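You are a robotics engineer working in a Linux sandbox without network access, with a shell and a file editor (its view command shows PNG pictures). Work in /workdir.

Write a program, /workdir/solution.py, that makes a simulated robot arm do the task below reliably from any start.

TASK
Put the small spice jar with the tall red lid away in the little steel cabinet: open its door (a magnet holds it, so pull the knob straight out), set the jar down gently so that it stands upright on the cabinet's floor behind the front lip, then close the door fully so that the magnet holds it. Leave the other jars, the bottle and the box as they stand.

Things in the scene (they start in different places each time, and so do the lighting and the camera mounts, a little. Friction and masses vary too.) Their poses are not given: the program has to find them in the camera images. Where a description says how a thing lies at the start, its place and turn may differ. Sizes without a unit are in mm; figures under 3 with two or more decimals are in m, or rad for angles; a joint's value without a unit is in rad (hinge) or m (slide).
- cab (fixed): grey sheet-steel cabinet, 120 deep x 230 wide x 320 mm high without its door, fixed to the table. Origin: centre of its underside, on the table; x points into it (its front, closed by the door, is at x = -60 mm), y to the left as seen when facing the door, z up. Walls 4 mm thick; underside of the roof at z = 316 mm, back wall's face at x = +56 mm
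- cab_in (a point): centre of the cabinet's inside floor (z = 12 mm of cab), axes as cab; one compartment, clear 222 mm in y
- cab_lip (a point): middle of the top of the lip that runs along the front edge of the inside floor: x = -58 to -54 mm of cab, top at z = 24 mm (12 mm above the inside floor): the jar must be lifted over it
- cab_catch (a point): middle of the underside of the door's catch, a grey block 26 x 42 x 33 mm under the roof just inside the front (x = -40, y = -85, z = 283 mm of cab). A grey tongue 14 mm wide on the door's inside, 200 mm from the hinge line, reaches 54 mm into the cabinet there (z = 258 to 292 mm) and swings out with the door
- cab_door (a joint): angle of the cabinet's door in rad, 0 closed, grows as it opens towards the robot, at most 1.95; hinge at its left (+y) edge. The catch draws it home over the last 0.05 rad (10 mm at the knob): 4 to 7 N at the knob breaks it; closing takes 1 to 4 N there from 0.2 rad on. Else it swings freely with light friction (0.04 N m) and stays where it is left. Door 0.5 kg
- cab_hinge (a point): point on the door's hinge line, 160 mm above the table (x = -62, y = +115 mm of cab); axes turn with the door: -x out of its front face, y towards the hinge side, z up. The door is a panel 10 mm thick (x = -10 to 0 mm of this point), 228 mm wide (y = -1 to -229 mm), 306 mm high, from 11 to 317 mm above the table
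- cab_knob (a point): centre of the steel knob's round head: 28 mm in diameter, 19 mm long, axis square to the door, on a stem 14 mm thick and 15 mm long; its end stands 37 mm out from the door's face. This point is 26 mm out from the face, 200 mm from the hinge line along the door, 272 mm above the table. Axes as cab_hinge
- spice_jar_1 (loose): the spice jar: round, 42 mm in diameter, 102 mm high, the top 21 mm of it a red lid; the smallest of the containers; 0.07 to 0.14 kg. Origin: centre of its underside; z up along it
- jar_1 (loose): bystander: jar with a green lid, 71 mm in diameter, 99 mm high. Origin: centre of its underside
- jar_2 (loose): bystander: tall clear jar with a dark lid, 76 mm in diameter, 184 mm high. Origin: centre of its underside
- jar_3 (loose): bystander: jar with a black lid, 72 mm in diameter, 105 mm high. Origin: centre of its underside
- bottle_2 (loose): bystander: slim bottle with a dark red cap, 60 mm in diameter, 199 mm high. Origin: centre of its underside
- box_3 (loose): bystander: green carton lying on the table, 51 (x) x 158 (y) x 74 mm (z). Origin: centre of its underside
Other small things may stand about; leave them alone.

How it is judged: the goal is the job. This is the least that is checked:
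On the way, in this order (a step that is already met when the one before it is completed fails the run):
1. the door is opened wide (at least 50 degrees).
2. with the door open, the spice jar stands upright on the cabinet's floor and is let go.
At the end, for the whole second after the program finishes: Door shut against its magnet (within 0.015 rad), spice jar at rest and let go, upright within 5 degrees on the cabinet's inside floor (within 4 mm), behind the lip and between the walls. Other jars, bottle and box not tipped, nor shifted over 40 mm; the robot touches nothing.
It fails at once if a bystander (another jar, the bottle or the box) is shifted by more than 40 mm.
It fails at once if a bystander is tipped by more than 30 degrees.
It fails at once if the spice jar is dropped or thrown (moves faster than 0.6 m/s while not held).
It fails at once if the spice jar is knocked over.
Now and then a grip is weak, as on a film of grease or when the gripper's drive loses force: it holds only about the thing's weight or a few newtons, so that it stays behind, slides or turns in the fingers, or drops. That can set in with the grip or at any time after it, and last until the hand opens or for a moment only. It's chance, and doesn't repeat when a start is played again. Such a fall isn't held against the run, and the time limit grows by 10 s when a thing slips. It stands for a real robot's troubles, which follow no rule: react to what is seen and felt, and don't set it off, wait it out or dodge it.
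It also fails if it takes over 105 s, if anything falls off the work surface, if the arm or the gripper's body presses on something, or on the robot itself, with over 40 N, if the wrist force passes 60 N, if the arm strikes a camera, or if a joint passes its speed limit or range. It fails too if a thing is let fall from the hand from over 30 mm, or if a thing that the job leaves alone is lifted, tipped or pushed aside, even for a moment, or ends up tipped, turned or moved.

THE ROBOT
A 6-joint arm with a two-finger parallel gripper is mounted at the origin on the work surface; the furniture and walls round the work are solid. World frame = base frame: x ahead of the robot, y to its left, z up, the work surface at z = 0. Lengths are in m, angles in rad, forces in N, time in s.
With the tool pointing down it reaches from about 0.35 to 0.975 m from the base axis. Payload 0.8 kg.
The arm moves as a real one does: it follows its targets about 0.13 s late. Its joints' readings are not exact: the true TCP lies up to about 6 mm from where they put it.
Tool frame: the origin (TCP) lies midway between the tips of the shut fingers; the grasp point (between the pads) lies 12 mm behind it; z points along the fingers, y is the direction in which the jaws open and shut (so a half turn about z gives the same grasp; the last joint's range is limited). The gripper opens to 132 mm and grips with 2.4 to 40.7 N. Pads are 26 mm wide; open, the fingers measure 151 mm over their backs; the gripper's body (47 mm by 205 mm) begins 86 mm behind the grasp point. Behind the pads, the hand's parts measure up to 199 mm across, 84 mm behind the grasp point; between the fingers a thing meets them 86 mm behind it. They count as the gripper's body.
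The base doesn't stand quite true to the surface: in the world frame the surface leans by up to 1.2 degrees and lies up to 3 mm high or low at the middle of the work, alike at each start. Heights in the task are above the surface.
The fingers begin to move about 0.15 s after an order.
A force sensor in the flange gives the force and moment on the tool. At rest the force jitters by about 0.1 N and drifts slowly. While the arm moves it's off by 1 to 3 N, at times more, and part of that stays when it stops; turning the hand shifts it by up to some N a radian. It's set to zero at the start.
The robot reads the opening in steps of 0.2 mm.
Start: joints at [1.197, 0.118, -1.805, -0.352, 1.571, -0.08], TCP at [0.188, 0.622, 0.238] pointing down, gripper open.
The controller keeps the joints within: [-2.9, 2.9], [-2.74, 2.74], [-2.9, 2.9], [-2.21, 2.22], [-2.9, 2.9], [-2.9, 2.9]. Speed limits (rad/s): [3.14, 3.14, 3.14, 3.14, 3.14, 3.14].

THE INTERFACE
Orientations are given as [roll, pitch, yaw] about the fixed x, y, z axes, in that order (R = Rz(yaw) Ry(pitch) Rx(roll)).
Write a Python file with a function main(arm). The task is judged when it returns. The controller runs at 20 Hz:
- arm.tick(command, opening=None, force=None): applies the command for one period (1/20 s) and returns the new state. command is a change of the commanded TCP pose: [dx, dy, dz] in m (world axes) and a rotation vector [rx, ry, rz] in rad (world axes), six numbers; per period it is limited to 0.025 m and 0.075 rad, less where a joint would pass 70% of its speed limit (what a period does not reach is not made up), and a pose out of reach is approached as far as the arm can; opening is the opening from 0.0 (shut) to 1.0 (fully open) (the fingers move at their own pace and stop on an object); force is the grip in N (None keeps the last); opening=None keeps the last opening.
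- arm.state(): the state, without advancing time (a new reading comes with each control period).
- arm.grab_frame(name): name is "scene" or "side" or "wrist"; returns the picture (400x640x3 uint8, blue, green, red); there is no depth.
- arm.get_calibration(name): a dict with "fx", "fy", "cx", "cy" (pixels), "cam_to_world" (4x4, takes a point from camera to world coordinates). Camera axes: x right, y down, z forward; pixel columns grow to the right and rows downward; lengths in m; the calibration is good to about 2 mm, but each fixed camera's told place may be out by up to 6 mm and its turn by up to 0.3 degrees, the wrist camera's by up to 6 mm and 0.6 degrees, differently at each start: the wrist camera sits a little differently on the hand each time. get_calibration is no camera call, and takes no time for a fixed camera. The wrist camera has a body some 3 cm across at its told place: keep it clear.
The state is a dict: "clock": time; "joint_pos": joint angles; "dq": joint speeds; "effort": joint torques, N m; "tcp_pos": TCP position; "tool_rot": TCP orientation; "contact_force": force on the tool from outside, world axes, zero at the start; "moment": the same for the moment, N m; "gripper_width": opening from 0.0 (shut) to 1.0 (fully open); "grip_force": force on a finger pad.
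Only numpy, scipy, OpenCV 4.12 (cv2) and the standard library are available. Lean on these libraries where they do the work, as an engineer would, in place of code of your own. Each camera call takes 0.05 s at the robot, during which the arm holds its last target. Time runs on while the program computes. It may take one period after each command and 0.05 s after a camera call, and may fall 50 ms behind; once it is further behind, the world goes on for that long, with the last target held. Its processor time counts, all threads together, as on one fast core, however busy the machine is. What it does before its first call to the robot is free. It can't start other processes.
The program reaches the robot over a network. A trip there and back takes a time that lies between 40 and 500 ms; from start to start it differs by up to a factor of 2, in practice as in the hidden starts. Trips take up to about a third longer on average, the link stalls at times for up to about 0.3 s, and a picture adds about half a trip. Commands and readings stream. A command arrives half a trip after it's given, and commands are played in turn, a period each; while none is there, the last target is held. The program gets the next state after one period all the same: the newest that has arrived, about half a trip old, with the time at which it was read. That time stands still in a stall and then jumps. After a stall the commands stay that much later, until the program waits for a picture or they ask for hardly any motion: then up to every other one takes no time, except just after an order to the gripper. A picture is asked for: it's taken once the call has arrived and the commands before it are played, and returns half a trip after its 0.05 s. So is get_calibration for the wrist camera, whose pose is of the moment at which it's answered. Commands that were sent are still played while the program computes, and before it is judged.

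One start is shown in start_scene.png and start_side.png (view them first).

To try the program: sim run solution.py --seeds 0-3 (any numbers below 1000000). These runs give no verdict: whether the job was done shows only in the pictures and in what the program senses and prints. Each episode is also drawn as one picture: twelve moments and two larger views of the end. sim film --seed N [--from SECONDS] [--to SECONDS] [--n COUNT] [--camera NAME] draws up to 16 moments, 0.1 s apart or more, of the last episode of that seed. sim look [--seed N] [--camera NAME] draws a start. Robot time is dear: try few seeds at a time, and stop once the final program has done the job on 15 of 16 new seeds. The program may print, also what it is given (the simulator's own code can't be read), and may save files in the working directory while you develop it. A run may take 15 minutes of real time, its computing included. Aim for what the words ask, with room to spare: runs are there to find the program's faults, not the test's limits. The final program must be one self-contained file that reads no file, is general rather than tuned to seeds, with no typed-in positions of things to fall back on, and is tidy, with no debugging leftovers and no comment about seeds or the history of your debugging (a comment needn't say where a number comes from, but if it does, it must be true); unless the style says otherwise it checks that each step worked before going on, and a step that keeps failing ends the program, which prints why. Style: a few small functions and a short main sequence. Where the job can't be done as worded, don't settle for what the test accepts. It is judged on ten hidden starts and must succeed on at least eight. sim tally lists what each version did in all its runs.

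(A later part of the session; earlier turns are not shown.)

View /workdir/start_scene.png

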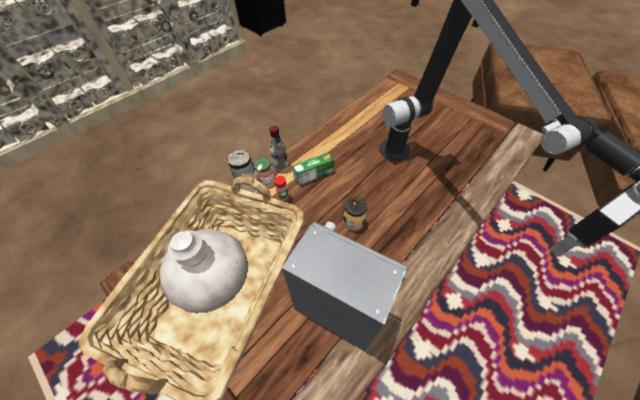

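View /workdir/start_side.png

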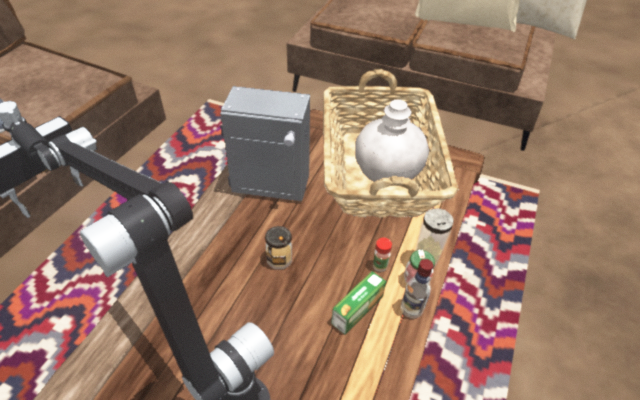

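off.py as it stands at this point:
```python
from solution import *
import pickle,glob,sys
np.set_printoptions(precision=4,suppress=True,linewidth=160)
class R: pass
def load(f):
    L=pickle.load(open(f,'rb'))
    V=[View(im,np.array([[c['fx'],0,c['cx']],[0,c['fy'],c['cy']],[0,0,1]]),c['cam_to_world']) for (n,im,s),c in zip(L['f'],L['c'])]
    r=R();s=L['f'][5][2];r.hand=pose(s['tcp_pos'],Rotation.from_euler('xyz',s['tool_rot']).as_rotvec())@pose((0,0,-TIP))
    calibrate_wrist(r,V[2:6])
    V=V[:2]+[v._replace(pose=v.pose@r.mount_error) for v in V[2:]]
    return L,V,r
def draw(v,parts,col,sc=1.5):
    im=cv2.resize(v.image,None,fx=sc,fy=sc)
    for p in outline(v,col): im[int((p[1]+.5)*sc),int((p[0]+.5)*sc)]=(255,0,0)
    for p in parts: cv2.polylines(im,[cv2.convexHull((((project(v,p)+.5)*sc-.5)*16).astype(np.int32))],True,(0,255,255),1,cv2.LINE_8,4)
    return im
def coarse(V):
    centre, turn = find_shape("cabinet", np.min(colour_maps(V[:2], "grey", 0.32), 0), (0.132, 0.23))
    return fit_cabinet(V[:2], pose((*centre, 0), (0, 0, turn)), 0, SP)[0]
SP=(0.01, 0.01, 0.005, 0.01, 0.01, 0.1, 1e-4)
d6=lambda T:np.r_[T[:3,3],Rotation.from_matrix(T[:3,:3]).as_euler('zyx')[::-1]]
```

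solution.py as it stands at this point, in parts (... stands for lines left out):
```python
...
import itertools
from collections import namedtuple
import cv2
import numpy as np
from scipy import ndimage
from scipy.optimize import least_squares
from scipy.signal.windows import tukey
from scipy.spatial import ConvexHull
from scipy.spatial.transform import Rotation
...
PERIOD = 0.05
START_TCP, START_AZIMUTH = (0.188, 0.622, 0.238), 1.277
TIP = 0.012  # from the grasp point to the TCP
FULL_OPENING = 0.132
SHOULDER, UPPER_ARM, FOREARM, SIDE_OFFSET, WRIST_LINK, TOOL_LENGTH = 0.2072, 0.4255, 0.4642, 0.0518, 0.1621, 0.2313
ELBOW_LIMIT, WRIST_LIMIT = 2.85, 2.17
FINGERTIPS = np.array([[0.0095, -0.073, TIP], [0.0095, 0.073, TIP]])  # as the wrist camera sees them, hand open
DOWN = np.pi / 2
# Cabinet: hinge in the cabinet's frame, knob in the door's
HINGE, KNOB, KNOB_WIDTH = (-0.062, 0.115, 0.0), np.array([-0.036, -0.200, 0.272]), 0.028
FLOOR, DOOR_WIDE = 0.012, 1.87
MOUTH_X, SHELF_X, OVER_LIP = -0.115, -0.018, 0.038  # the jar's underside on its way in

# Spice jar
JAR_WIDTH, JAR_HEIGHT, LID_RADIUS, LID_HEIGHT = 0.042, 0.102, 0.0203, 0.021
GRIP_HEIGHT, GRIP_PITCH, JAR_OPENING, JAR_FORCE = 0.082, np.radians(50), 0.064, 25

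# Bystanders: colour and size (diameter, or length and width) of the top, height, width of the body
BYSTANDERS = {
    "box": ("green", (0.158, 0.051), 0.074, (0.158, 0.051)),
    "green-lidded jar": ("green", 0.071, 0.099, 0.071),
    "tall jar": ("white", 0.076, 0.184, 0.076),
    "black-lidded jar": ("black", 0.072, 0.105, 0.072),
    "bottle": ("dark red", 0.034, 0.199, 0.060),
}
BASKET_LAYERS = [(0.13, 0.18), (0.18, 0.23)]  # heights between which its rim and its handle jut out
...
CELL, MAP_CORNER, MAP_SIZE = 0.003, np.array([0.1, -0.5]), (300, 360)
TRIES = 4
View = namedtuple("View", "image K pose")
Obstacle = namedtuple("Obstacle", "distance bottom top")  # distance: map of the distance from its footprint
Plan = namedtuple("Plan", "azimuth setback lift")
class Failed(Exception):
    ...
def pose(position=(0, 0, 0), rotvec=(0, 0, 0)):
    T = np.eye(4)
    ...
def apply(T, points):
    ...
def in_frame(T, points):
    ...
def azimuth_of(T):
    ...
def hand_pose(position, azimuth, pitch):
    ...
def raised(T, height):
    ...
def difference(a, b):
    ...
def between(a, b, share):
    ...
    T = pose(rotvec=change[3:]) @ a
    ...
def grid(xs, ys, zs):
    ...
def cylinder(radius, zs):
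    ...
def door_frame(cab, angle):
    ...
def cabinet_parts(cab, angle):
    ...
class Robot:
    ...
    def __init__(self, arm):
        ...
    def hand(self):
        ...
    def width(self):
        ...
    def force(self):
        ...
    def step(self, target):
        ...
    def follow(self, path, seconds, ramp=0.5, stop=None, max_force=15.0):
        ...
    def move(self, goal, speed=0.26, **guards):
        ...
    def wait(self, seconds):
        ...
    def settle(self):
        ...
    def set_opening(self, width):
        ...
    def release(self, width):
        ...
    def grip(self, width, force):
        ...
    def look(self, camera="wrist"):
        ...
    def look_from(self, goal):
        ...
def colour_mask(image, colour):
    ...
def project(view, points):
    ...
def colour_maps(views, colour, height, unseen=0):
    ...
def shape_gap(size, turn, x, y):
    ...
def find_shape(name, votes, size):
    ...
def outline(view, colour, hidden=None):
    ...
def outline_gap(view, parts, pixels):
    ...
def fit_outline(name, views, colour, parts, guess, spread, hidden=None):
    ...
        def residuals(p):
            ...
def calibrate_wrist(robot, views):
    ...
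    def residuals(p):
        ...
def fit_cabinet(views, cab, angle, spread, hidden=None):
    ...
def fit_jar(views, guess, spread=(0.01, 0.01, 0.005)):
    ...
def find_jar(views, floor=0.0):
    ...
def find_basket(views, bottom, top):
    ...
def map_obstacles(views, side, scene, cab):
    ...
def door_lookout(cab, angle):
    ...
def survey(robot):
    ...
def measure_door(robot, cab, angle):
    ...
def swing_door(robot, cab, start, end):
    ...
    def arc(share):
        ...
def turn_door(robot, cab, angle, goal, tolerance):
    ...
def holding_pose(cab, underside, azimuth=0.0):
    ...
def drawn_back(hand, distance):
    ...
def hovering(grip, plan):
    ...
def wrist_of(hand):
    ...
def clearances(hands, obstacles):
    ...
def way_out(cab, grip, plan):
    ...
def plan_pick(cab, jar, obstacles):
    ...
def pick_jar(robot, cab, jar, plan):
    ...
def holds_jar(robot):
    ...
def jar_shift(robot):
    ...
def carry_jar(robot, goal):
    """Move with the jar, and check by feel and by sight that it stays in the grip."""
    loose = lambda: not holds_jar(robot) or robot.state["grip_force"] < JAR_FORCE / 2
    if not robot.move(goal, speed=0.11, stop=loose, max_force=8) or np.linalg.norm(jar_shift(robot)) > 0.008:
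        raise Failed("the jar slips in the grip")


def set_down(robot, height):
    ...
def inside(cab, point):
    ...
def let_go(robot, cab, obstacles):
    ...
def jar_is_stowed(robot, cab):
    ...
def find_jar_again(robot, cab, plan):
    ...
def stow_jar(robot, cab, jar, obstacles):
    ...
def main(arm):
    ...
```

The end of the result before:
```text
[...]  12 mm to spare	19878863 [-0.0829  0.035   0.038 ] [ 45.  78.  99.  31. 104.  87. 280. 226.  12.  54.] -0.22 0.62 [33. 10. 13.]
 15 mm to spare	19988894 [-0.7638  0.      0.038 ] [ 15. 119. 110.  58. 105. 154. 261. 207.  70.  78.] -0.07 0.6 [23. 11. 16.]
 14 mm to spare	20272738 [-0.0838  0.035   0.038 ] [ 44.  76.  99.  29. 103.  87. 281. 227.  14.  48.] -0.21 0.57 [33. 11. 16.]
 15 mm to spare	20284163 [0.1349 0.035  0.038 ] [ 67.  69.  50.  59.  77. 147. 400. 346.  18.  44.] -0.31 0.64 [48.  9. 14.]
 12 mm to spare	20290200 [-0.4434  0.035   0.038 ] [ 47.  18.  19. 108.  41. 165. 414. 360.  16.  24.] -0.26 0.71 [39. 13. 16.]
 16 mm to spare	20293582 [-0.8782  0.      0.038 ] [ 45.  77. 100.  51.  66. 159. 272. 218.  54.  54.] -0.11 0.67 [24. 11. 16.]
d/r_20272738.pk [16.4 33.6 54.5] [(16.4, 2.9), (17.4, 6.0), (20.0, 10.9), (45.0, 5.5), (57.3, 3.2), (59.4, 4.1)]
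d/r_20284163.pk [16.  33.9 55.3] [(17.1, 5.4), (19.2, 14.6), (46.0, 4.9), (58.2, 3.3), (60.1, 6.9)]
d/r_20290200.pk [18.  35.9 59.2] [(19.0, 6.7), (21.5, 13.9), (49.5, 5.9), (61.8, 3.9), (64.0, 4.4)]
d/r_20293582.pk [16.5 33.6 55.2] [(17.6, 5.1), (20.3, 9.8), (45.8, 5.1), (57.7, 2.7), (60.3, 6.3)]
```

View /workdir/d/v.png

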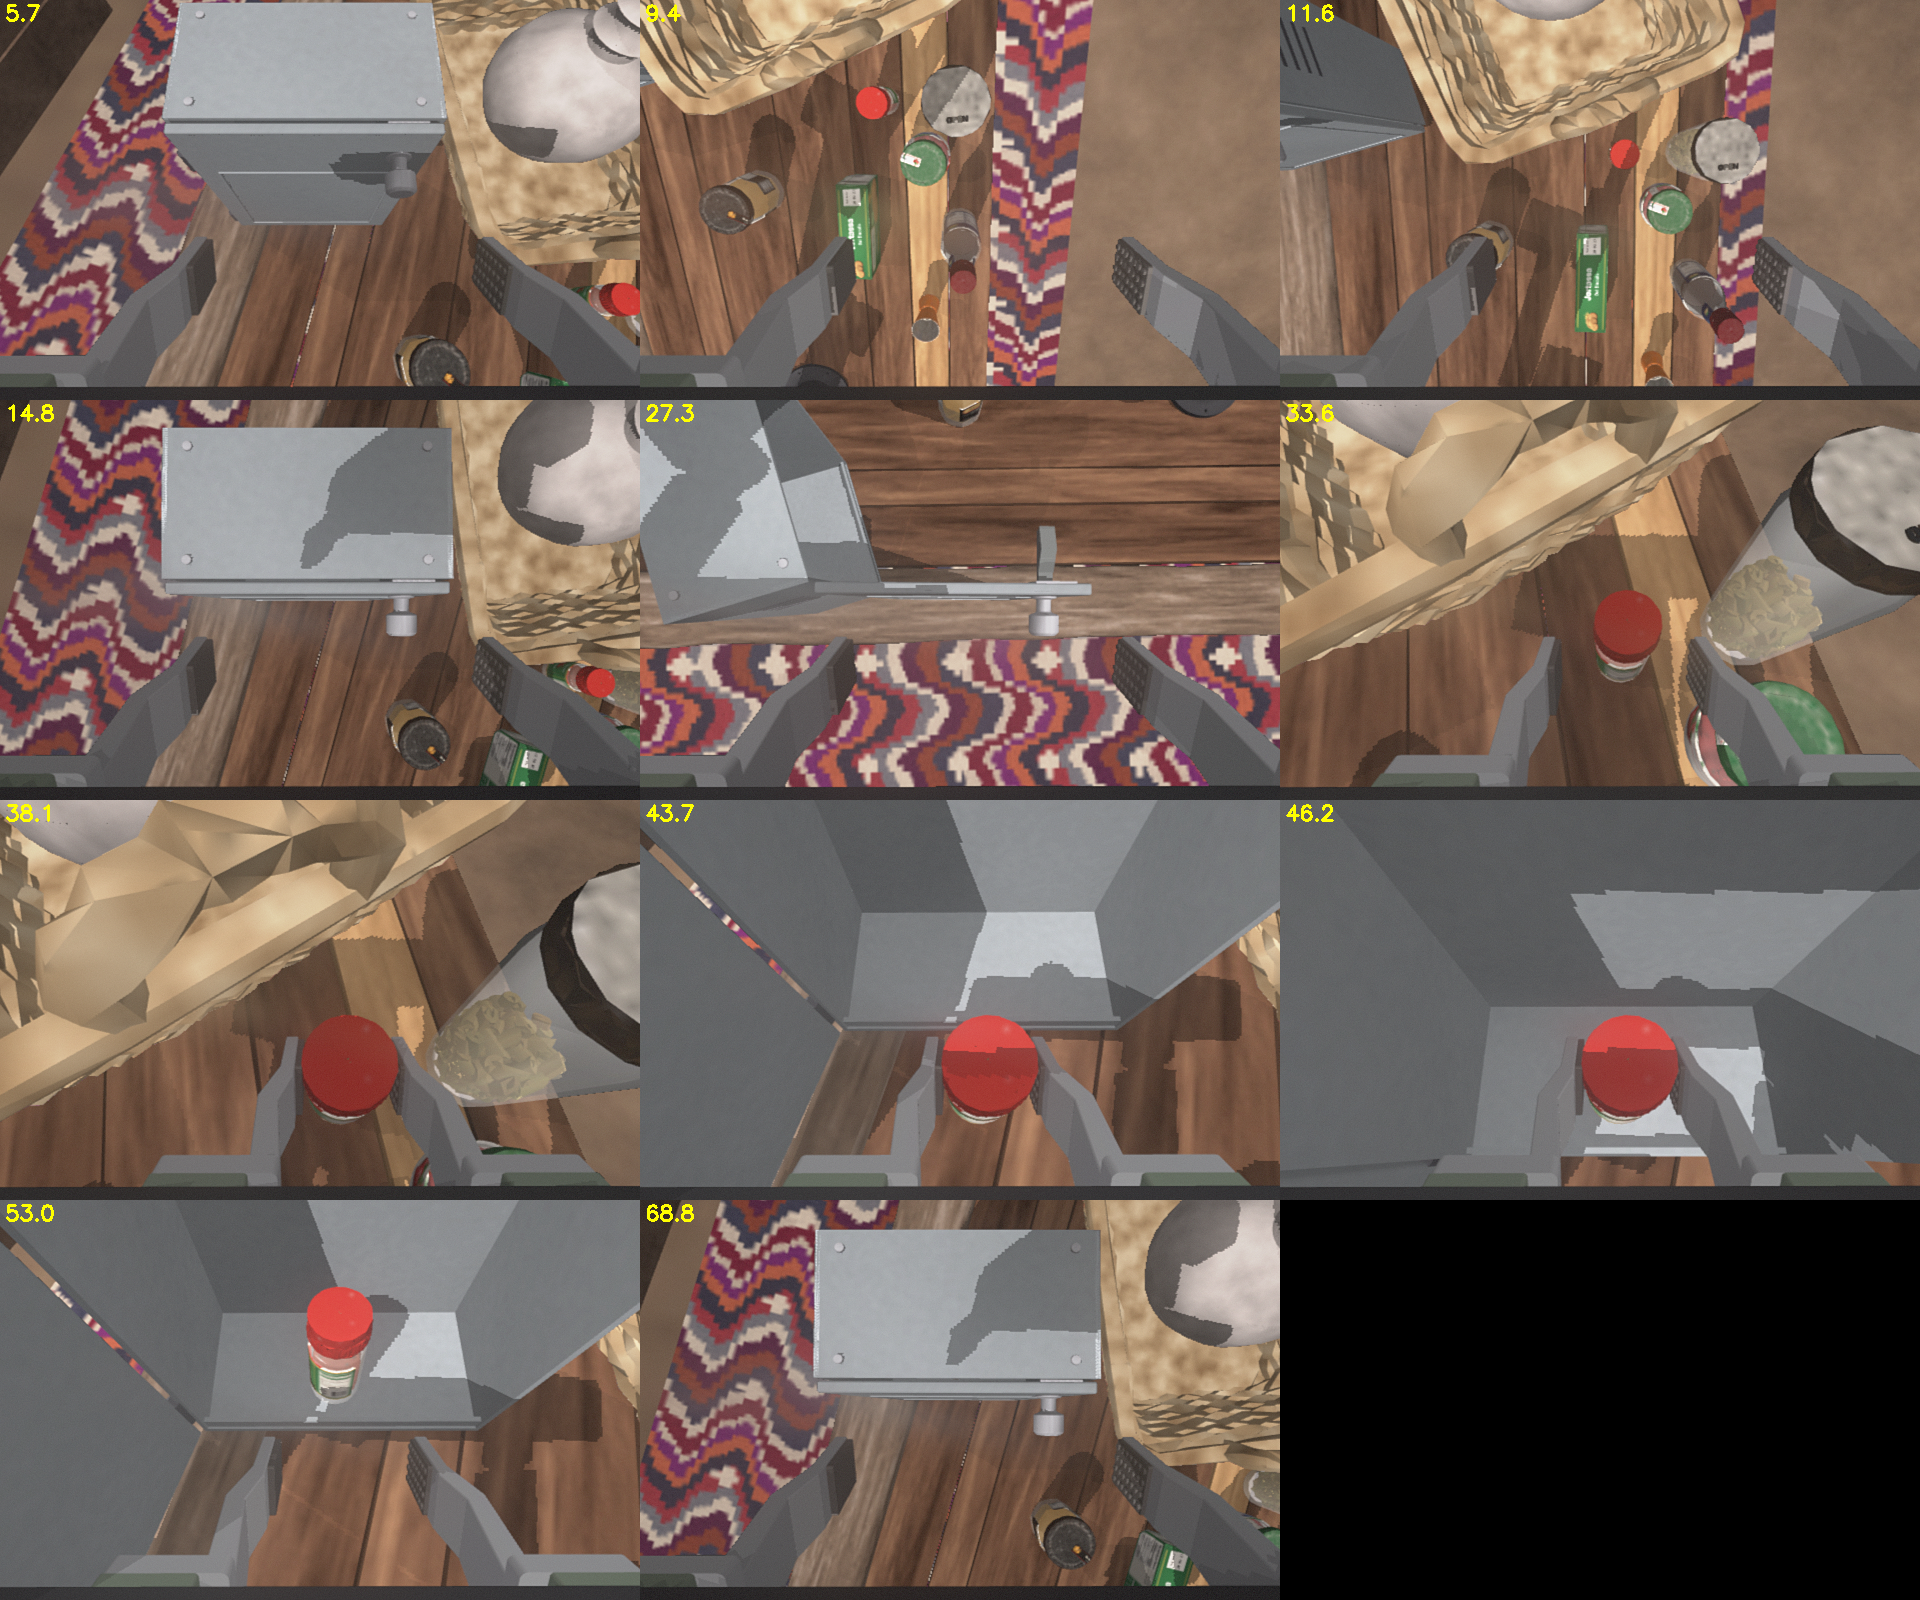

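```bash
cd /workdir; sed -i 's/np.linalg.norm(jar_shift(robot)) > 0.008/np.linalg.norm(jar_shift(robot)) > 0.01/; s/np.radians(50), 0.064, 25/np.radians(50), 0.064, 30/' solution.py; python3 - <<'E'
from off import *
for f in sorted(glob.glob('d/r_*')):
    L=pickle.load(open(f,'rb'));F=None;n=0;lo=0
    for c,k,s in L['t']:
        if 'opening' in k: F=k.get('force');n=0
        n+=1
        if F and n>20 and s['grip_force']<.8*F: lo+=1
    print(f[4:-3],lo,end='; ')
E
echo; cat solution.py; awk 'length>120' solution.py
```

```text
18769001 0; 18902278 0; 18907521 0; 18908831 5; 18912036 0; 19220306 0; 19220679 0; 19222240 0; 19233587 0; 19288184 0; 19309916 0; 19321838 0; 19325595 0; 19643483 10; 19754138 97; 19878863 0; 19988894 0; 20272738 0; 20284163 0; 20290200 0; 20293582 0; 
"""Put the red-lidded spice jar away in the steel cabinet and shut the door.

The knob is gripped from above and led along the door's arc. The jar is gripped near its top with the
hand pitched down: steep enough for the wrist to clear the other jars, flat enough for the hand's body
and camera to stay at the cabinet's mouth. Poses are 4x4 matrices; the hand's is that of its grasp point.
"""
import itertools
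from collections import namedtuple

import cv2
import numpy as np
from scipy import ndimage
from scipy.optimize import least_squares
from scipy.signal.windows import tukey
from scipy.spatial import ConvexHull
from scipy.spatial.transform import Rotation

# Robot
PERIOD = 0.05
START_TCP, START_AZIMUTH = (0.188, 0.622, 0.238), 1.277
TIP = 0.012  # from the grasp point to the TCP
FULL_OPENING = 0.132
SHOULDER, UPPER_ARM, FOREARM, SIDE_OFFSET, WRIST_LINK, TOOL_LENGTH = 0.2072, 0.4255, 0.4642, 0.0518, 0.1621, 0.2313
ELBOW_LIMIT, WRIST_LIMIT = 2.85, 2.17
FINGERTIPS = np.array([[0.0095, -0.073, TIP], [0.0095, 0.073, TIP]])  # as the wrist camera sees them, hand open
DOWN = np.pi / 2

# Cabinet: hinge in the cabinet's frame, knob in the door's
HINGE, KNOB, KNOB_WIDTH = (-0.062, 0.115, 0.0), np.array([-0.036, -0.200, 0.272]), 0.028
FLOOR, DOOR_WIDE = 0.012, 1.87
MOUTH_X, SHELF_X, OVER_LIP = -0.115, -0.018, 0.038  # the jar's underside on its way in

# Spice jar
JAR_WIDTH, JAR_HEIGHT, LID_RADIUS, LID_HEIGHT = 0.042, 0.102, 0.0203, 0.021
GRIP_HEIGHT, GRIP_PITCH, JAR_OPENING, JAR_FORCE = 0.082, np.radians(50), 0.064, 30

# Bystanders: colour and size (diameter, or length and width) of the top, height, width of the body
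BYSTANDERS = {
    "box": ("green", (0.158, 0.051), 0.074, (0.158, 0.051)),
    "green-lidded jar": ("green", 0.071, 0.099, 0.071),
    "tall jar": ("white", 0.076, 0.184, 0.076),
    "black-lidded jar": ("black", 0.072, 0.105, 0.072),
    "bottle": ("dark red", 0.034, 0.199, 0.060),
}
BASKET_LAYERS = [(0.13, 0.18), (0.18, 0.23)]  # heights between which its rim and its handle jut out

# Map of the arm's workspace
CELL, MAP_CORNER, MAP_SIZE = 0.003, np.array([0.1, -0.5]), (300, 360)

TRIES = 4
View = namedtuple("View", "image K pose")
Obstacle = namedtuple("Obstacle", "distance bottom top")  # distance: map of the distance from its footprint
Plan = namedtuple("Plan", "azimuth setback lift")


class Failed(Exception):
    """A step did not work."""


# ---------------------------------------------------------------- geometry

def pose(position=(0, 0, 0), rotvec=(0, 0, 0)):
    T = np.eye(4)
    T[:3, :3], T[:3, 3] = Rotation.from_rotvec(rotvec).as_matrix(), position
    return T


def apply(T, points):
    return np.asarray(points) @ T[:3, :3].T + T[:3, 3]


def in_frame(T, points):
    return apply(np.linalg.inv(T), points)


def azimuth_of(T):
    return np.arctan2(T[1, 0], T[0, 0])


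def hand_pose(position, azimuth, pitch):
    """The hand pointing towards `azimuth` and down by `pitch`, jaws level, camera on top."""
    return pose(position, Rotation.from_euler("xyz", (np.pi, pitch - DOWN, azimuth)).as_rotvec())


def raised(T, height):
    return pose((0, 0, height)) @ T


def difference(a, b):
    """Shift and rotation vector, in world axes, that take pose a to pose b."""
    return np.r_[b[:3, 3] - a[:3, 3], Rotation.from_matrix(b[:3, :3] @ a[:3, :3].T).as_rotvec()]


def between(a, b, share):
    change = difference(a, b) * share
    T = pose(rotvec=change[3:]) @ a
    T[:3, 3] = a[:3, 3] + change[:3]
    return T


def grid(xs, ys, zs):
    return np.array(list(itertools.product(xs, ys, zs)))


def cylinder(radius, zs):
    turn = np.linspace(0, 2 * np.pi, 24, endpoint=False)
    return np.array([(radius * np.cos(a), radius * np.sin(a), z) for z in zs for a in turn])


def door_frame(cab, angle):
    return cab @ pose(HINGE, (0, 0, -angle))


def cabinet_parts(cab, angle):
    """Corner points of the body, the door and the knob."""
    door = door_frame(cab, angle)
    return [apply(cab, grid((-0.06, 0.06), (-0.115, 0.115), (0, 0.32))),
            apply(door, grid((-0.01, 0), (-0.229, -0.001), (0.011, 0.317))),
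            apply(door, cylinder(KNOB_WIDTH / 2, (-0.011, 0.008))[:, ::-1] + KNOB)]


# ---------------------------------------------------------------- robot

class Robot:
    """The arm with its commanded hand pose, smooth guarded moves and corrected camera views."""

    def __init__(self, arm):
        self.arm, self.state = arm, arm.state()
        self.target = hand_pose(START_TCP, START_AZIMUTH, DOWN) @ pose((0, 0, -TIP))
        self.mount_error = np.eye(4)
        self.fingers = None  # wrist camera pixels that the open hand covers

    @property
    def hand(self):
        turn = Rotation.from_euler("xyz", self.state["tool_rot"]).as_rotvec()
        return pose(self.state["tcp_pos"], turn) @ pose((0, 0, -TIP))

    @property
    def width(self):
        return self.state["gripper_width"] * FULL_OPENING

    @property
    def force(self):
        return np.array(self.state["contact_force"])

    def step(self, target):
        tip = pose((0, 0, TIP))
        self.state = self.arm.tick(difference(self.target @ tip, target @ tip))
        self.target = target

    def follow(self, path, seconds, ramp=0.5, stop=None, max_force=15.0):
        """Run along path(0..1) at an even pace with soft ramps; return False if stop() cut it short."""
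        resting = self.force
        pace = tukey(int((seconds + ramp) / PERIOD) + 2, 2 * ramp / (seconds + ramp))[1:-1]
        for share in np.cumsum(pace) / pace.sum():
            self.step(path(share))
            if np.linalg.norm(self.force - resting) > max_force:
                self.move(self.hand, max_force=np.inf)
                raise Failed("the hand ran into something")
            if stop and stop():
                return False
        return True

    def move(self, goal, speed=0.26, **guards):
        """Move in a straight line; the top speed is low enough for the wrist to bear a stall of the link."""
        start, change = self.target, difference(self.target, goal)
        seconds = max(np.linalg.norm(change[:3]), np.linalg.norm(change[3:]) / 3.5) / speed
        return self.follow(lambda s: between(start, goal, s), seconds, **guards)

    def wait(self, seconds):
        for _ in range(round(seconds / PERIOD)):
            self.step(self.target)

    def settle(self):
        """Wait until the arm rests; make up for commands that the controller has cut short."""
        for tick in range(40):
            self.step(self.target)
            miss = abs(difference(self.hand, self.target))
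            if max(abs(self.state["dq"])) < 0.02 and max(miss[:3]) < (0.001 if tick < 16 else 0.005) and max(miss[3:]) < 0.02:
                return
        goal, self.target = self.target, self.hand
        self.move(goal)
        self.wait(0.6)

    def set_opening(self, width):
        self.state = self.arm.tick(np.zeros(6), opening=width / FULL_OPENING)

    def release(self, width):
        self.set_opening(width)
        for _ in range(60):
            self.step(self.target)
            if abs(self.width - width) < 0.003:
                return
        raise Failed("the fingers do not open")

    def grip(self, width, force):
        """Close the fingers on a thing of the given width."""
        self.state = self.arm.tick(np.zeros(6), opening=0.0, force=force)
        for _ in range(60):
            before = self.width
            self.step(self.target)
            if self.width < width / 2 or (self.width < width + 0.006 and abs(self.width - before) < 0.0003):
                break
        self.wait(0.2)
        if abs(self.width - width) > 0.006:
            raise Failed(f"the fingers closed to {self.width * 1000:.0f} mm, not {width * 1000:.0f} mm")

    def look(self, camera="wrist"):
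        if camera == "wrist":
            self.settle()
        image, c = self.arm.grab_frame(camera), self.arm.get_calibration(camera)
        K = np.array([[c["fx"], 0, c["cx"]], [0, c["fy"], c["cy"]], [0, 0, 1]])
        return View(image, K, c["cam_to_world"] @ self.mount_error if camera == "wrist" else c["cam_to_world"])

    def look_from(self, goal):
        self.move(goal)
        return self.look()


# ---------------------------------------------------------------- vision

def colour_mask(image, colour):
    """Pixels of a colour, told by channel ratios so that shadows matter little."""
    b, g, r = cv2.split(cv2.GaussianBlur(image, (0, 0), 0.7).astype(np.float32) + 6)
    drab = lambda: (r < 1.3 * b) & (b < 1.15 * r) & (g < 1.1 * r) & (r < 1.2 * g)
    return {
        "grey": lambda: (r < 1.22 * b) & (b < 1.4 * r) & (g < 1.25 * r) & (r < 1.2 * g),
        "black": lambda: drab() & (g < 120),
        "white": lambda: drab() & (g > 95),
        "green": lambda: (g > 1.15 * r) & (g > 1.15 * b),
        "red": lambda: (r > 1.95 * g) & (r > 1.95 * b) & (g < 1.35 * b),
        "bright red": lambda: (r > 2.2 * g) & (r > g + 50) & (g > b) & (g < 1.27 * b),
        "dark red": lambda: (r > 1.6 * g) & (g > 0.85 * b) & (g < 1.12 * b),
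        "straw": lambda: (g > 0.79 * r) & (g < r) & (b < 0.88 * g),
    }[colour]()


def project(view, points):
    pixels = in_frame(view.pose, points) @ view.K.T
    return pixels[:, :2] / pixels[:, 2:]


def colour_maps(views, colour, height, unseen=0):
    """Each view's colour mask, cast onto the map at the given height."""
    cell_to_world = np.array([[CELL, 0, MAP_CORNER[0]], [0, CELL, MAP_CORNER[1]], [0, 0, height], [0, 0, 1]])
    return [cv2.warpPerspective(colour_mask(v.image, colour).astype(np.float32),
                                v.K @ np.linalg.inv(v.pose)[:3] @ cell_to_world, MAP_SIZE,
                                flags=cv2.INTER_LINEAR | cv2.WARP_INVERSE_MAP, borderValue=unseen) for v in views]


def shape_gap(size, turn, x, y):
    """Distance of points from a disc (size: diameter) or a turned rectangle (size: length, width) at the origin."""
    if np.isscalar(size):
        return np.hypot(x, y) - size / 2
    c, s = np.cos(turn), np.sin(turn)
    return np.maximum(abs(c * x + s * y) - size[0] / 2, abs(c * y - s * x) - size[1] / 2)


def find_shape(name, votes, size):
    """Centre and turn of the patch in a colour map that is most like the shape."""
    half = int(0.6 * np.max(size) / CELL) + 5
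    y, x = np.mgrid[-half:half + 1, -half:half + 1] * CELL
    matches = []
    for turn in [0.0] if np.isscalar(size) else np.arange(-np.pi / 2, np.pi / 2, 0.13):
        gap = shape_gap(size, turn, x, y)
        inside, rim = gap < 0, (gap >= 0) & (gap < 4 * CELL)
        scores = cv2.filter2D(votes, -1, inside / inside.sum() - rim / rim.sum(), borderType=cv2.BORDER_CONSTANT)
        _, score, _, cell = cv2.minMaxLoc(scores)
        matches.append((score, cell, turn))
    score, cell, turn = max(matches)
    if score < 0.2:
        raise Failed(f"the {name} is not to be seen")
    return MAP_CORNER + CELL * np.array(cell), turn


def outline(view, colour, hidden=None):
    """Pixel positions on the borders of a colour."""
    mask = colour_mask(view.image, colour)
    pixels = np.vstack([np.argwhere(np.diff(mask, axis=0))[:, ::-1] + (0, 0.5),
                        np.argwhere(np.diff(mask, axis=1))[:, ::-1] + (0.5, 0)])
    return pixels if hidden is None else pixels[~hidden[tuple(pixels.astype(int).T[::-1])]]


def outline_gap(view, parts, pixels):
    """Signed distance of pixels from the silhouette of some convex parts."""
    hulls = [ConvexHull(project(view, part)).equations for part in parts]
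    return np.min([(pixels @ h[:, :2].T + h[:, 2]).max(1) for h in hulls], 0)


def fit_outline(name, views, colour, parts, guess, spread, hidden=None):
    """Parameters p, about `spread` from the guess, at which parts(p) fits the colour's borders in all views."""
    borders = [outline(v, colour, hidden) for v in views]
    guess = best = np.array(guess, float)
    for band in (25, 8, 3):
        near = [b[abs(outline_gap(v, parts(best), b)) < band] for v, b in zip(views, borders)]
        if sum(map(len, near)) < 40:
            raise Failed(f"the {name} is not seen where it should be")
        near = [b[::len(b) // 300 + 1] for b in near]

        def residuals(p):
            solid = parts(p)
            return np.concatenate([outline_gap(v, solid, b) for v, b in zip(views, near)] + [(p - guess) / spread])

        best = least_squares(residuals, best, loss="cauchy", f_scale=band / 4, x_scale=spread,
                             max_nfev=12, ftol=1e-3).x
    return best


def calibrate_wrist(robot, views):
    """Correct the wrist camera's mount by where it sees the fingertips: the grey that stays in all views."""
    grey = np.all([colour_mask(v.image, "grey") for v in views], 0).astype(np.uint8)
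    _, labels, stats, _ = cv2.connectedComponentsWithStats(cv2.morphologyEx(grey, cv2.MORPH_OPEN, np.ones((3, 3))))
    fingers = (labels > 0) & (stats[labels, cv2.CC_STAT_AREA] > 4000)
    last, tips = views[-1], apply(robot.hand, FINGERTIPS)
    seen = []
    for column, row in project(last, tips).astype(int):
        rows, columns = np.nonzero(fingers[row - 30:row + 30, column - 40:column + 40])
        if not len(rows) or rows.min() == 0:
            raise Failed("the fingertips are not seen where they should be")
        seen.append((column - 40 + columns[rows <= rows.min() + 3].mean(), row - 30 + rows.min()))

    def residuals(p):
        miss = project(last._replace(pose=last.pose @ pose(p[:3], p[3:])), tips) - seen
        return np.r_[miss.ravel() / 0.7, p[:3] / 0.003, p[3:] / 0.005]

    error = least_squares(residuals, np.zeros(6)).x
    robot.mount_error = pose(error[:3], error[3:])
    robot.fingers = cv2.dilate(fingers.astype(np.uint8), np.ones((9, 9))) > 0
    return [v._replace(pose=v.pose @ robot.mount_error) for v in views]


def fit_cabinet(views, cab, angle, spread, hidden=None):
    """Refine the cabinet's pose and its door's angle; spread: shift, rotation vector, angle."""
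    moved = lambda p: cab @ pose(p[:3], p[3:6])
    best = fit_outline("cabinet", views, "grey", lambda p: cabinet_parts(moved(p), p[6]),
                       np.r_[np.zeros(6), angle], np.array(spread), hidden)
    return moved(best), best[6]


def fit_jar(views, guess, spread=(0.01, 0.01, 0.005)):
    """Centre of the upright jar's underside, from its lid."""
    lid = cylinder(LID_RADIUS, (JAR_HEIGHT - LID_HEIGHT, JAR_HEIGHT))
    return fit_outline("jar's lid", views, "red", lambda p: [lid + p], guess, np.array(spread))


def find_jar(views, floor=0.0):
    centre, _ = find_shape("jar's lid", np.mean(colour_maps(views, "bright red", floor + JAR_HEIGHT), 0), JAR_WIDTH)
    return np.r_[centre, floor]


def find_basket(views, bottom, top):
    """A layer of the basket: the largest patch that is straw-coloured in all views at some height in it."""
    straw = [np.min(colour_maps(views, "straw", z, unseen=1), 0) > 0.5 for z in np.linspace(bottom, top, 4)]
    patches, _ = ndimage.label(ndimage.binary_opening(np.any(straw, 0), np.ones((5, 5))))
    basket = patches == np.bincount(patches.ravel(), weights=patches.ravel() > 0).argmax()
    distance = ndimage.distance_transform_edt(~basket) - ndimage.distance_transform_edt(basket)
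    return Obstacle(distance * CELL, bottom, top)


def map_obstacles(views, side, scene, cab):
    """The bystanders, the cabinet with its door open and, last, the basket."""
    y, x = np.mgrid[:MAP_SIZE[1], :MAP_SIZE[0]] * CELL + MAP_CORNER[::-1, None, None]
    obstacles, vacant = [], np.ones(x.shape, bool)
    for name, (colour, top_size, height, size) in BYSTANDERS.items():
        votes = np.mean(colour_maps(views + [side], colour, height), 0)
        centre, turn = find_shape(name, votes * vacant, top_size)
        obstacles.append(Obstacle(shape_gap(size, turn, x - centre[0], y - centre[1]), 0, height))
        vacant &= obstacles[-1].distance > 0
    door = door_frame(cab, DOOR_WIDE)
    panel, tongue = door @ pose((-0.005, -0.115, 0)), door @ pose((0.027, -0.2, 0))
    for frame, size in [(cab, (0.12, 0.23)), (panel, (0.01, 0.23)), (tongue, (0.054, 0.014))]:
        obstacles.append(Obstacle(shape_gap(size, azimuth_of(frame), x - frame[0, 3], y - frame[1, 3]), 0, 0.32))
    return obstacles + [find_basket(views + [scene], *layer) for layer in BASKET_LAYERS]


def door_lookout(cab, angle):
    """Where the wrist camera looks straight down on the door."""
    return door_frame(cab, angle) @ hand_pose((-0.05, -0.13, 0.43), 0, 1.25)


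def survey(robot):
    """Find the cabinet's pose, the jar's place and the obstacles."""
    scene, side = robot.look("scene"), robot.look("side")
    centre, turn = find_shape("cabinet", np.min(colour_maps([scene, side], "grey", 0.32), 0), (0.132, 0.23))
    turn += np.pi * (np.dot(centre, (np.cos(turn), np.sin(turn))) < 0)  # the door faces the robot
    spread = (0.01, 0.01, 0.005, 0.01, 0.01, 0.1, 1e-4)
    cab, _ = fit_cabinet([scene, side], pose((*centre, 0), (0, 0, turn)), 0, spread)
    jar = find_jar([scene, side])

    robot.move(raised(robot.target, 0.17))
    lookouts = [cab @ hand_pose((-0.19, -0.02, 0.40), 0, 0.95),
                hand_pose(jar + (-0.06, -0.12, 0.43), 0, DOWN),
                hand_pose(jar + (-0.05, 0.03, 0.43), 0, 1.4),
                door_lookout(cab, 0)]
    front, *over_jar, top = calibrate_wrist(robot, [robot.look_from(T) for T in lookouts])
    cab, _ = fit_cabinet([front, top], cab, 0, spread, robot.fingers)
    return cab, fit_jar(over_jar, find_jar(over_jar + [side])), map_obstacles(over_jar, side, scene, cab)


# ---------------------------------------------------------------- door

def measure_door(robot, cab, angle):
    """The door's angle, seen from above the place where it is expected."""
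    robot.set_opening(FULL_OPENING)
    view = robot.look_from(door_lookout(cab, angle))
    border = outline(view, "grey", robot.fingers)[::4]
    angles = np.arange(max(angle - 0.8, 0), min(angle + 0.5, 1.95), 0.02)
    guess = max(angles, key=lambda a: np.sum(abs(outline_gap(view, cabinet_parts(cab, a), border)) < 4))
    slack = 0.003 if guess < 0.2 else 1e-5  # a nearly shut door is measured against the cabinet's own edges
    return fit_cabinet([view], cab, guess, (slack, slack, 1e-5, 1e-5, 1e-5, 3 * slack, 0.05), robot.fingers)[1]


def swing_door(robot, cab, start, end):
    """Lead the door by its knob from one angle to another; return how far the knob was held."""
    on_knob = hand_pose(KNOB - (0, 0, 0.003), 0, DOWN)
    above = raised(door_frame(cab, start) @ on_knob, 0.09)
    robot.set_opening(0.06)
    robot.move(above)
    robot.move(raised(above, -0.09), speed=0.12)
    robot.settle()
    resting, give, angle = robot.force, np.zeros(3), start

    def arc(share):
        """The hand's pose on the arc; it gives way to forces that the door does not need."""
        nonlocal angle, give
        angle = start + share * (end - start)
        door = door_frame(cab, angle)
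        load, needed = (robot.force - resting) @ door[:3, :3], np.array([10.0, 3.0, 3.0])
        give = np.clip(give + 3e-5 * (load - np.clip(load, -needed, needed)), -0.012, 0.012)
        return door @ pose(give) @ on_knob

    try:
        robot.grip(KNOB_WIDTH, force=30)
        robot.follow(arc, 0.3 + 1.8 * abs(end - start), ramp=1.3, stop=lambda: robot.width < 0.7 * KNOB_WIDTH, max_force=35)
        robot.wait(0.4)
    except Failed as why:
        print(f"At the knob: {why}")
    robot.release(0.06)
    robot.move(raised(robot.target, 0.09))
    return angle


def turn_door(robot, cab, angle, goal, tolerance):
    """Bring the door from `angle` to `goal`, as checked by the camera; return its angle."""
    for _ in range(TRIES):
        angle = measure_door(robot, cab, swing_door(robot, cab, angle, goal))
        print(f"The door stands at {angle:.3f} rad")
        if abs(angle - goal) < tolerance:
            return angle
    raise Failed(f"the door does not go to {goal} rad")


# ---------------------------------------------------------------- jar

def holding_pose(cab, underside, azimuth=0.0):
    """The hand's pose on a jar whose underside is at a point of the cabinet's frame."""
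    return cab @ hand_pose(np.add(underside, (0, 0, GRIP_HEIGHT)), azimuth, GRIP_PITCH)


def drawn_back(hand, distance):
    azimuth = azimuth_of(hand)
    return pose((-distance * np.cos(azimuth), -distance * np.sin(azimuth), 0)) @ hand


def hovering(grip, plan):
    """The hand just clear of the jar's top."""
    return raised(drawn_back(grip, plan.setback), 0.05)


def wrist_of(hand):
    """Points along the wrist's link and motor, and by how much the elbow or wrist joint passes its limit."""
    outer = apply(hand, (0, 0, TIP - TOOL_LENGTH))
    base = np.arctan2(outer[1], outer[0]) - np.arcsin(SIDE_OFFSET / np.hypot(*outer[:2]))
    ahead, axis = np.array([np.cos(base), np.sin(base), 0]), np.array([-np.sin(base), np.cos(base), 0])
    link = np.cross(hand[:3, 2], axis)
    link /= np.linalg.norm(link)
    inner = outer - WRIST_LINK * link
    out, up = inner @ ahead, inner[2] - SHOULDER
    elbow = np.arccos((out ** 2 + up ** 2 - UPPER_ARM ** 2 - FOREARM ** 2) / (2 * UPPER_ARM * FOREARM))
    forearm = np.arctan2(out, up) + np.arctan2(UPPER_ARM * np.sin(elbow), FOREARM + UPPER_ARM * np.cos(elbow))
    wrist = forearm - np.arctan2(link @ ahead, link[2])
    points = np.vstack([np.linspace(outer, inner, 5), np.linspace(inner, inner - 0.07 * axis, 4)])
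    return points, max(elbow - ELBOW_LIMIT, wrist - WRIST_LIMIT)


def clearances(hands, obstacles):
    """Least gap to each obstacle, over some hand poses, of the fingers, the jar, the hand's body and the wrist."""
    sides, body_y = np.array([-1, 1]), np.linspace(-0.1, 0.1, 11)
    jar = in_frame(holding_pose(np.eye(4), (0, 0, 0)), grid([0], [0], (0.012, 0.04, 0.07)))
    balls = [(grid((-0.006, 0.006), sides * (JAR_OPENING / 2 + 0.004), (0.005, -0.015)), 0.008),
             (grid([0], sides * (JAR_OPENING / 2 + 0.01), (-0.035, -0.055, -0.075)), 0.013),
             (grid((-0.021, 0.021), body_y, (-0.086, -0.11, -0.135, -0.16, -0.19)), 0.003),
             (jar, JAR_WIDTH / 2)]
    on_hand = np.vstack([centres for centres, _ in balls])
    radii = np.concatenate([np.full(len(centres), radius) for centres, radius in balls] + [np.full(9, 0.032)])
    wrists, excess = zip(*map(wrist_of, hands))
    points = np.array([np.vstack([apply(T, on_hand), wrist]) for T, wrist in zip(hands, wrists)])
    cells = np.clip(np.rint((points[..., :2] - MAP_CORNER) / CELL).astype(int), 0, np.array(MAP_SIZE) - 1)
    gaps = []
    for distance, bottom, top in obstacles:
        beside = distance[cells[..., 1], cells[..., 0]]
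        beyond = np.maximum(points[..., 2] - top, bottom - points[..., 2])
        gap = np.where((beside > 0) & (beyond > 0), np.hypot(beside, beyond), np.maximum(beside, beyond))
        gaps.append((gap - radii).min())
    return np.array(gaps), max(excess)


def way_out(cab, grip, plan):
    """The hand's stops from the grip to the cabinet's mouth."""
    lifted = raised(grip, plan.lift)
    stops = [lifted, drawn_back(lifted, plan.setback)] if plan.setback else [lifted]
    return stops + [holding_pose(cab, (MOUTH_X, 0, z)) for z in sorted({plan.lift, OVER_LIP}, reverse=True)]


def plan_pick(cab, jar, obstacles):
    """The side from which to grip the jar, the way in and the height to carry it at, with most room to spare."""
    facing, options = np.arctan2(jar[1], jar[0]) - azimuth_of(cab), []
    for turn, setback, lift in itertools.product(np.linspace(-1.2, 1.2, 21), (0.0, 0.035), (OVER_LIP, 0.09, 0.14)):
        plan = Plan(facing + turn, setback, lift)
        grip = holding_pose(cab, in_frame(cab, jar), plan.azimuth)
        stops = [raised(hovering(grip, plan), 0.08), hovering(grip, plan), grip] + way_out(cab, grip, plan)
        way = []
        for a, b in zip(stops, stops[1:]):
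            steps = 1 + int(np.linalg.norm(difference(a, b)[:3]) / 0.03)
            way += [between(a, b, (i + 1) / steps) for i in range(steps)]
        gaps, excess = clearances(way, obstacles)
        # The basket's outline is generous, so it adds to the cost but rules nothing out.
        if excess < 0 and gaps[:-len(BASKET_LAYERS)].min() > 0:
            cost = np.exp(-gaps / 0.01).sum() + 0.03 * abs(turn) + setback + 3 * lift
            options.append((cost, gaps.min(), plan))
    if not options:
        raise Failed("there is no room to grip the jar")
    _, gap, plan = min(options)
    print(f"Gripping the jar with {gap * 1000:.0f} mm to spare")
    return plan


def pick_jar(robot, cab, jar, plan):
    """Come down by the jar, take a close look, and grip it."""
    grip = holding_pose(cab, in_frame(cab, jar), plan.azimuth)
    robot.set_opening(JAR_OPENING)
    robot.move(raised(hovering(grip, plan), 0.23))
    robot.move(hovering(grip, plan), speed=0.16, max_force=8)
    grip[:3, 3] += fit_jar([robot.look()], jar, (0.01, 0.01, 0.001)) - jar
    robot.move(hovering(grip, plan))
    robot.move(grip, speed=0.08, max_force=8)
    robot.settle()
    robot.grip(JAR_WIDTH, JAR_FORCE)


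def holds_jar(robot):
    return abs(robot.width - JAR_WIDTH) < 0.005


def jar_shift(robot):
    """How far the jar is seen to have moved from its place between the fingers."""
    view = robot.look()
    expected = robot.hand[:3, 3] - (0, 0, GRIP_HEIGHT)
    return fit_jar([view], expected, (0.01, 0.01, 0.01)) - expected


def carry_jar(robot, goal):
    """Move with the jar, and check by feel and by sight that it stays in the grip."""
    loose = lambda: not holds_jar(robot) or robot.state["grip_force"] < JAR_FORCE / 2
    if not robot.move(goal, speed=0.11, stop=loose, max_force=8) or np.linalg.norm(jar_shift(robot)) > 0.01:
        raise Failed("the jar slips in the grip")


def set_down(robot, height):
    """Lower the jar until it is felt to stand, and let go; `height` is the hand's above its standing pose."""
    try:
        sag = max(-jar_shift(robot)[2], 0)
    except Failed:
        sag = height
    lowest = raised(robot.target, -height - 0.012)
    robot.move(raised(robot.target, -max(height - sag - 0.007, 0)), speed=0.06, max_force=8)
    robot.settle()
    resting = robot.force
    while robot.force[2] - resting[2] < 2.5 and robot.target[2, 3] > lowest[2, 3]:
        robot.step(raised(robot.target, -0.0004))
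    robot.move(robot.hand)
    robot.release(JAR_OPENING)


def inside(cab, point):
    x, y, _ = in_frame(cab, point)
    return x > MOUTH_X + 0.01 and abs(y) < 0.11


def let_go(robot, cab, obstacles):
    """After a mishap: stand the jar on what is below, where there is room, and open the hand."""
    robot.settle()
    if holds_jar(robot):
        x, y, height = in_frame(cab, robot.target[:3, 3]) - (0, 0, GRIP_HEIGHT)
        if x > SHELF_X - 0.012 and inside(cab, robot.target[:3, 3]):
            height -= FLOOR
        elif height > 0.015 and clearances([raised(robot.target, -height)], obstacles)[0].min() < 0:
            robot.move(holding_pose(cab, (MOUTH_X, 0, height)), speed=0.1)
        set_down(robot, height)
    robot.release(JAR_OPENING)


def jar_is_stowed(robot, cab):
    """Draw the hand out of the cabinet and see whether the jar stands on its floor."""
    mouth = holding_pose(cab, (MOUTH_X, 0, OVER_LIP))
    robot.move(mouth, speed=0.1)
    view = robot.look()
    try:
        x, y, z = in_frame(cab, fit_jar([view], find_jar([view], FLOOR)))
    except Failed:
        return False
    print(f"The jar stands at x = {x * 1000:.0f}, y = {y * 1000:.0f}, z = {z * 1000:.0f} mm of the cabinet")
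    return abs(x) < 0.035 and abs(y) < 0.09 and abs(z - FLOOR) < 0.015


def find_jar_again(robot, cab, plan):
    """Look for the jar from above the place where the hand has left it."""
    x, y, _ = robot.target[:3, 3]
    robot.move(hovering(robot.target, plan), speed=0.1)
    robot.move(raised(robot.target, 0.4 - robot.target[2, 3]))
    views = [robot.look_from(hand_pose((x - 0.03, y + aside, 0.4), 0, 1.3)) for aside in (0.02, -0.08)]
    jar = fit_jar(views, find_jar(views))
    if abs(in_frame(cab, jar)[2]) > 0.015:
        raise Failed("the jar no longer stands upright on the table")
    return jar


def stow_jar(robot, cab, jar, obstacles):
    for _ in range(TRIES):
        plan = plan_pick(cab, jar, obstacles)
        try:
            pick_jar(robot, cab, jar, plan)
            for stop in way_out(cab, robot.target, plan):
                carry_jar(robot, stop)
            robot.move(holding_pose(cab, (SHELF_X, 0, OVER_LIP)), speed=0.08, max_force=8)
            set_down(robot, OVER_LIP - FLOOR)
        except Failed as why:
            print(f"With the jar: {why}")
            let_go(robot, cab, obstacles)
        if inside(cab, robot.target[:3, 3]) and jar_is_stowed(robot, cab):
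            robot.move(holding_pose(cab, (MOUTH_X - 0.01, -0.02, 0.32)))
            return
        jar = find_jar_again(robot, cab, plan)
    raise Failed("the jar could not be put into the cabinet")


def main(arm):
    robot = Robot(arm)
    try:
        cab, jar, obstacles = survey(robot)
        angle = turn_door(robot, cab, 0.0, DOOR_WIDE, tolerance=0.06)
        stow_jar(robot, cab, jar, obstacles)
        turn_door(robot, cab, angle, 0.0, tolerance=0.012)
        print("The jar is put away and the door is shut")
    except Failed as why:
        print(f"Stopped: {why}")
            if max(abs(self.state["dq"])) < 0.02 and max(miss[:3]) < (0.001 if tick < 16 else 0.005) and max(miss[3:]) < 0.02:
        robot.follow(arc, 0.3 + 1.8 * abs(end - start), ramp=1.3, stop=lambda: robot.width < 0.7 * KNOB_WIDTH, max_force=35)
```

```bash
cd /workdir; python3 - <<'E'
s=open('solution.py').read()
def rep(a,b):
    global s
    assert a in s,a
    s=s.replace(a,b)
rep('''            if max(abs(self.state["dq"])) < 0.02 and max(miss[:3]) < (0.001 if tick < 16 else 0.005) and max(miss[3:]) < 0.02:
''','''            allowed = 0.001 if tick < 16 else 0.005  # friction may hold the joints a little off target
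            if max(abs(self.state["dq"])) < 0.02 and max(miss[:3]) < allowed and max(miss[3:]) < 0.02:
''')
rep('''ramp=1.3, stop=lambda: robot.width < 0.7 * KNOB_WIDTH, max_force=35)''','''ramp=1.3, max_force=35,
                     stop=lambda: robot.width < 0.7 * KNOB_WIDTH)''')
rep('''            for stop in way_out(cab, robot.target, plan):
                carry_jar(robot, stop)
            robot.move(holding_pose(cab, (SHELF_X, 0, OVER_LIP)), speed=0.08, max_force=8)
''','''            for stop in way_out(cab, robot.target, plan) + [holding_pose(cab, (SHELF_X, 0, OVER_LIP))]:
                carry_jar(robot, stop)
''')
rep("speed=0.11, stop=loose","speed=0.1, stop=loose")
rep('''def stow_jar(robot, cab, jar, obstacles):
''','''def stow_jar(robot, cab, jar, obstacles):
    """Stand the jar in the cabinet and bring the hand up clear of the door; start afresh after a mishap."""
''')
rep('''def inside(cab, point):
''','''def inside(cab, point):
    """Whether a point is past the stop at the cabinet's mouth."""
''')
rep("x, y, height = in_frame","x, _, height = in_frame")
rep('''Plan = namedtuple("Plan", "azimuth setback lift")''','''Plan = namedtuple("Plan", "azimuth setback lift")  # setback: how far the hand keeps back from above the jar''')
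rep('''    balls = [(grid(''','''    # Centres and radii of balls that stand for the pads, the fingers, the body and the jar
    balls = [(grid(''')
rep('''    radii = np.concatenate([np.full(len(centres), radius) for centres, radius in balls] + [np.full(9, 0.032)])
    wrists, excess = zip(*map(wrist_of, hands))
''','''    wrists, excess = zip(*map(wrist_of, hands))
    radii = np.concatenate([np.full(len(centres), radius) for centres, radius in balls + [(wrists[0], WRIST_RADIUS)]])
''')
rep("ELBOW_LIMIT, WRIST_LIMIT = 2.85, 2.17","ELBOW_LIMIT, WRIST_LIMIT, WRIST_RADIUS = 2.85, 2.17, 0.032")
open('solution.py','w').write(s)
E
awk 'length>120' solution.py; sim run solution.py --seeds 200-207
```

```text
seed 200: ran (65.03 s, 1.41 s of it while the program computed)
  peaks (forces smoothed over 0.04 s; joint_speed as a share of its limit): {'wrist_N': 16.05, 'joint_speed': 0.44}
  printed:
    The door stands at 1.877 rad
    Gripping the jar with 16 mm to spare
    The jar stands at x = -15, y = -1, z = 9 mm of the cabinet
    The door stands at -0.002 rad
    The jar is put away and the door is shut
seed 201: ran (64.93 s, 1.36 s of it while the program computed)
  peaks (forces smoothed over 0.04 s; joint_speed as a share of its limit): {'wrist_N': 13.95, 'joint_speed': 0.5}
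  printed:
    The door stands at 1.874 rad
    Gripping the jar with 16 mm to spare
    The jar stands at x = -16, y = -2, z = 8 mm of the cabinet
    The door stands at 0.001 rad
    The jar is put away and the door is shut
seed 202: ran (65.7 s, 1.27 s of it while the program computed)
  peaks (forces smoothed over 0.04 s; joint_speed as a share of its limit): {'wrist_N': 13.74, 'joint_speed': 0.47}
  printed:
    The door stands at 1.883 rad
    Gripping the jar with 15 mm to spare
    The jar stands at x = -15, y = -1, z = 8 mm of the cabinet
    The door stands at -0.001 rad
    The jar is put away and the door is shut
seed 203: ran (67.3 s, 1.3 s of it while the program computed)
  peaks (forces smoothed over 0.04 s; joint_speed as a share of its limit): {'wrist_N': 12.22, 'joint_speed': 0.53}
  printed:
    The door stands at 1.883 rad
    Gripping the jar with 16 mm to spare
    The jar stands at x = -17, y = -0, z = 9 mm of the cabinet
    The door stands at -0.001 rad
    The jar is put away and the door is shut
seed 204: ran (67.29 s, 1.33 s of it while the program computed)
  peaks (forces smoothed over 0.04 s; joint_speed as a share of its limit): {'wrist_N': 17.96, 'joint_speed': 0.53}
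  printed:
    The door stands at 1.881 rad
    Gripping the jar with 16 mm to spare
    The jar stands at x = -16, y = 0, z = 9 mm of the cabinet
    The door stands at 0.002 rad
    The jar is put away and the door is shut
seed 205: ran (67.17 s, 1.27 s of it while the program computed)
  peaks (forces smoothed over 0.04 s; joint_speed as a share of its limit): {'wrist_N': 10.12, 'joint_speed': 0.65}
  printed:
    The door stands at 1.885 rad
    Gripping the jar with 14 mm to spare
    The jar stands at x = -16, y = -2, z = 8 mm of the cabinet
    The door stands at 0.001 rad
    The jar is put away and the door is shut
seed 206: ran (64.03 s, 1.32 s of it while the program computed)
  peaks (forces smoothed over 0.04 s; joint_speed as a share of its limit): {'wrist_N': 14.37, 'joint_speed': 0.46}
  printed:
    The door stands at 1.879 rad
    Gripping the jar with 12 mm to spare
    The jar stands at x = -11, y = 0, z = 4 mm of the cabinet
    The door stands at 0.000 rad
    The jar is put away and the door is shut
seed 207: ran (66.31 s, 1.47 s of it while the program computed)
  peaks (forces smoothed over 0.04 s; joint_speed as a share of its limit): {'wrist_N': 14.01, 'joint_speed': 0.52}
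  printed:
    The door stands at 1.873 rad
    Gripping the jar with 15 mm to spare
    The jar stands at x = -15, y = -1, z = 7 mm of the cabinet
    The door stands at -0.002 rad
    The jar is put away and the door is shut
seed 200 drawn, picture: /workdir/pics/film_34_200.png
seed 201 drawn, picture: /workdir/pics/film_34_201.png
seed 202 drawn, picture: /workdir/pics/film_34_202.png
seed 203 drawn, picture: /workdir/pics/film_34_203.png
seed 204 drawn, picture: /workdir/pics/film_34_204.png
seed 205 drawn, picture: /workdir/pics/film_34_205.png
seed 206 drawn, picture: /workdir/pics/film_34_206.png
seed 207 drawn, picture: /workdir/pics/film_34_207.png
8 run
```

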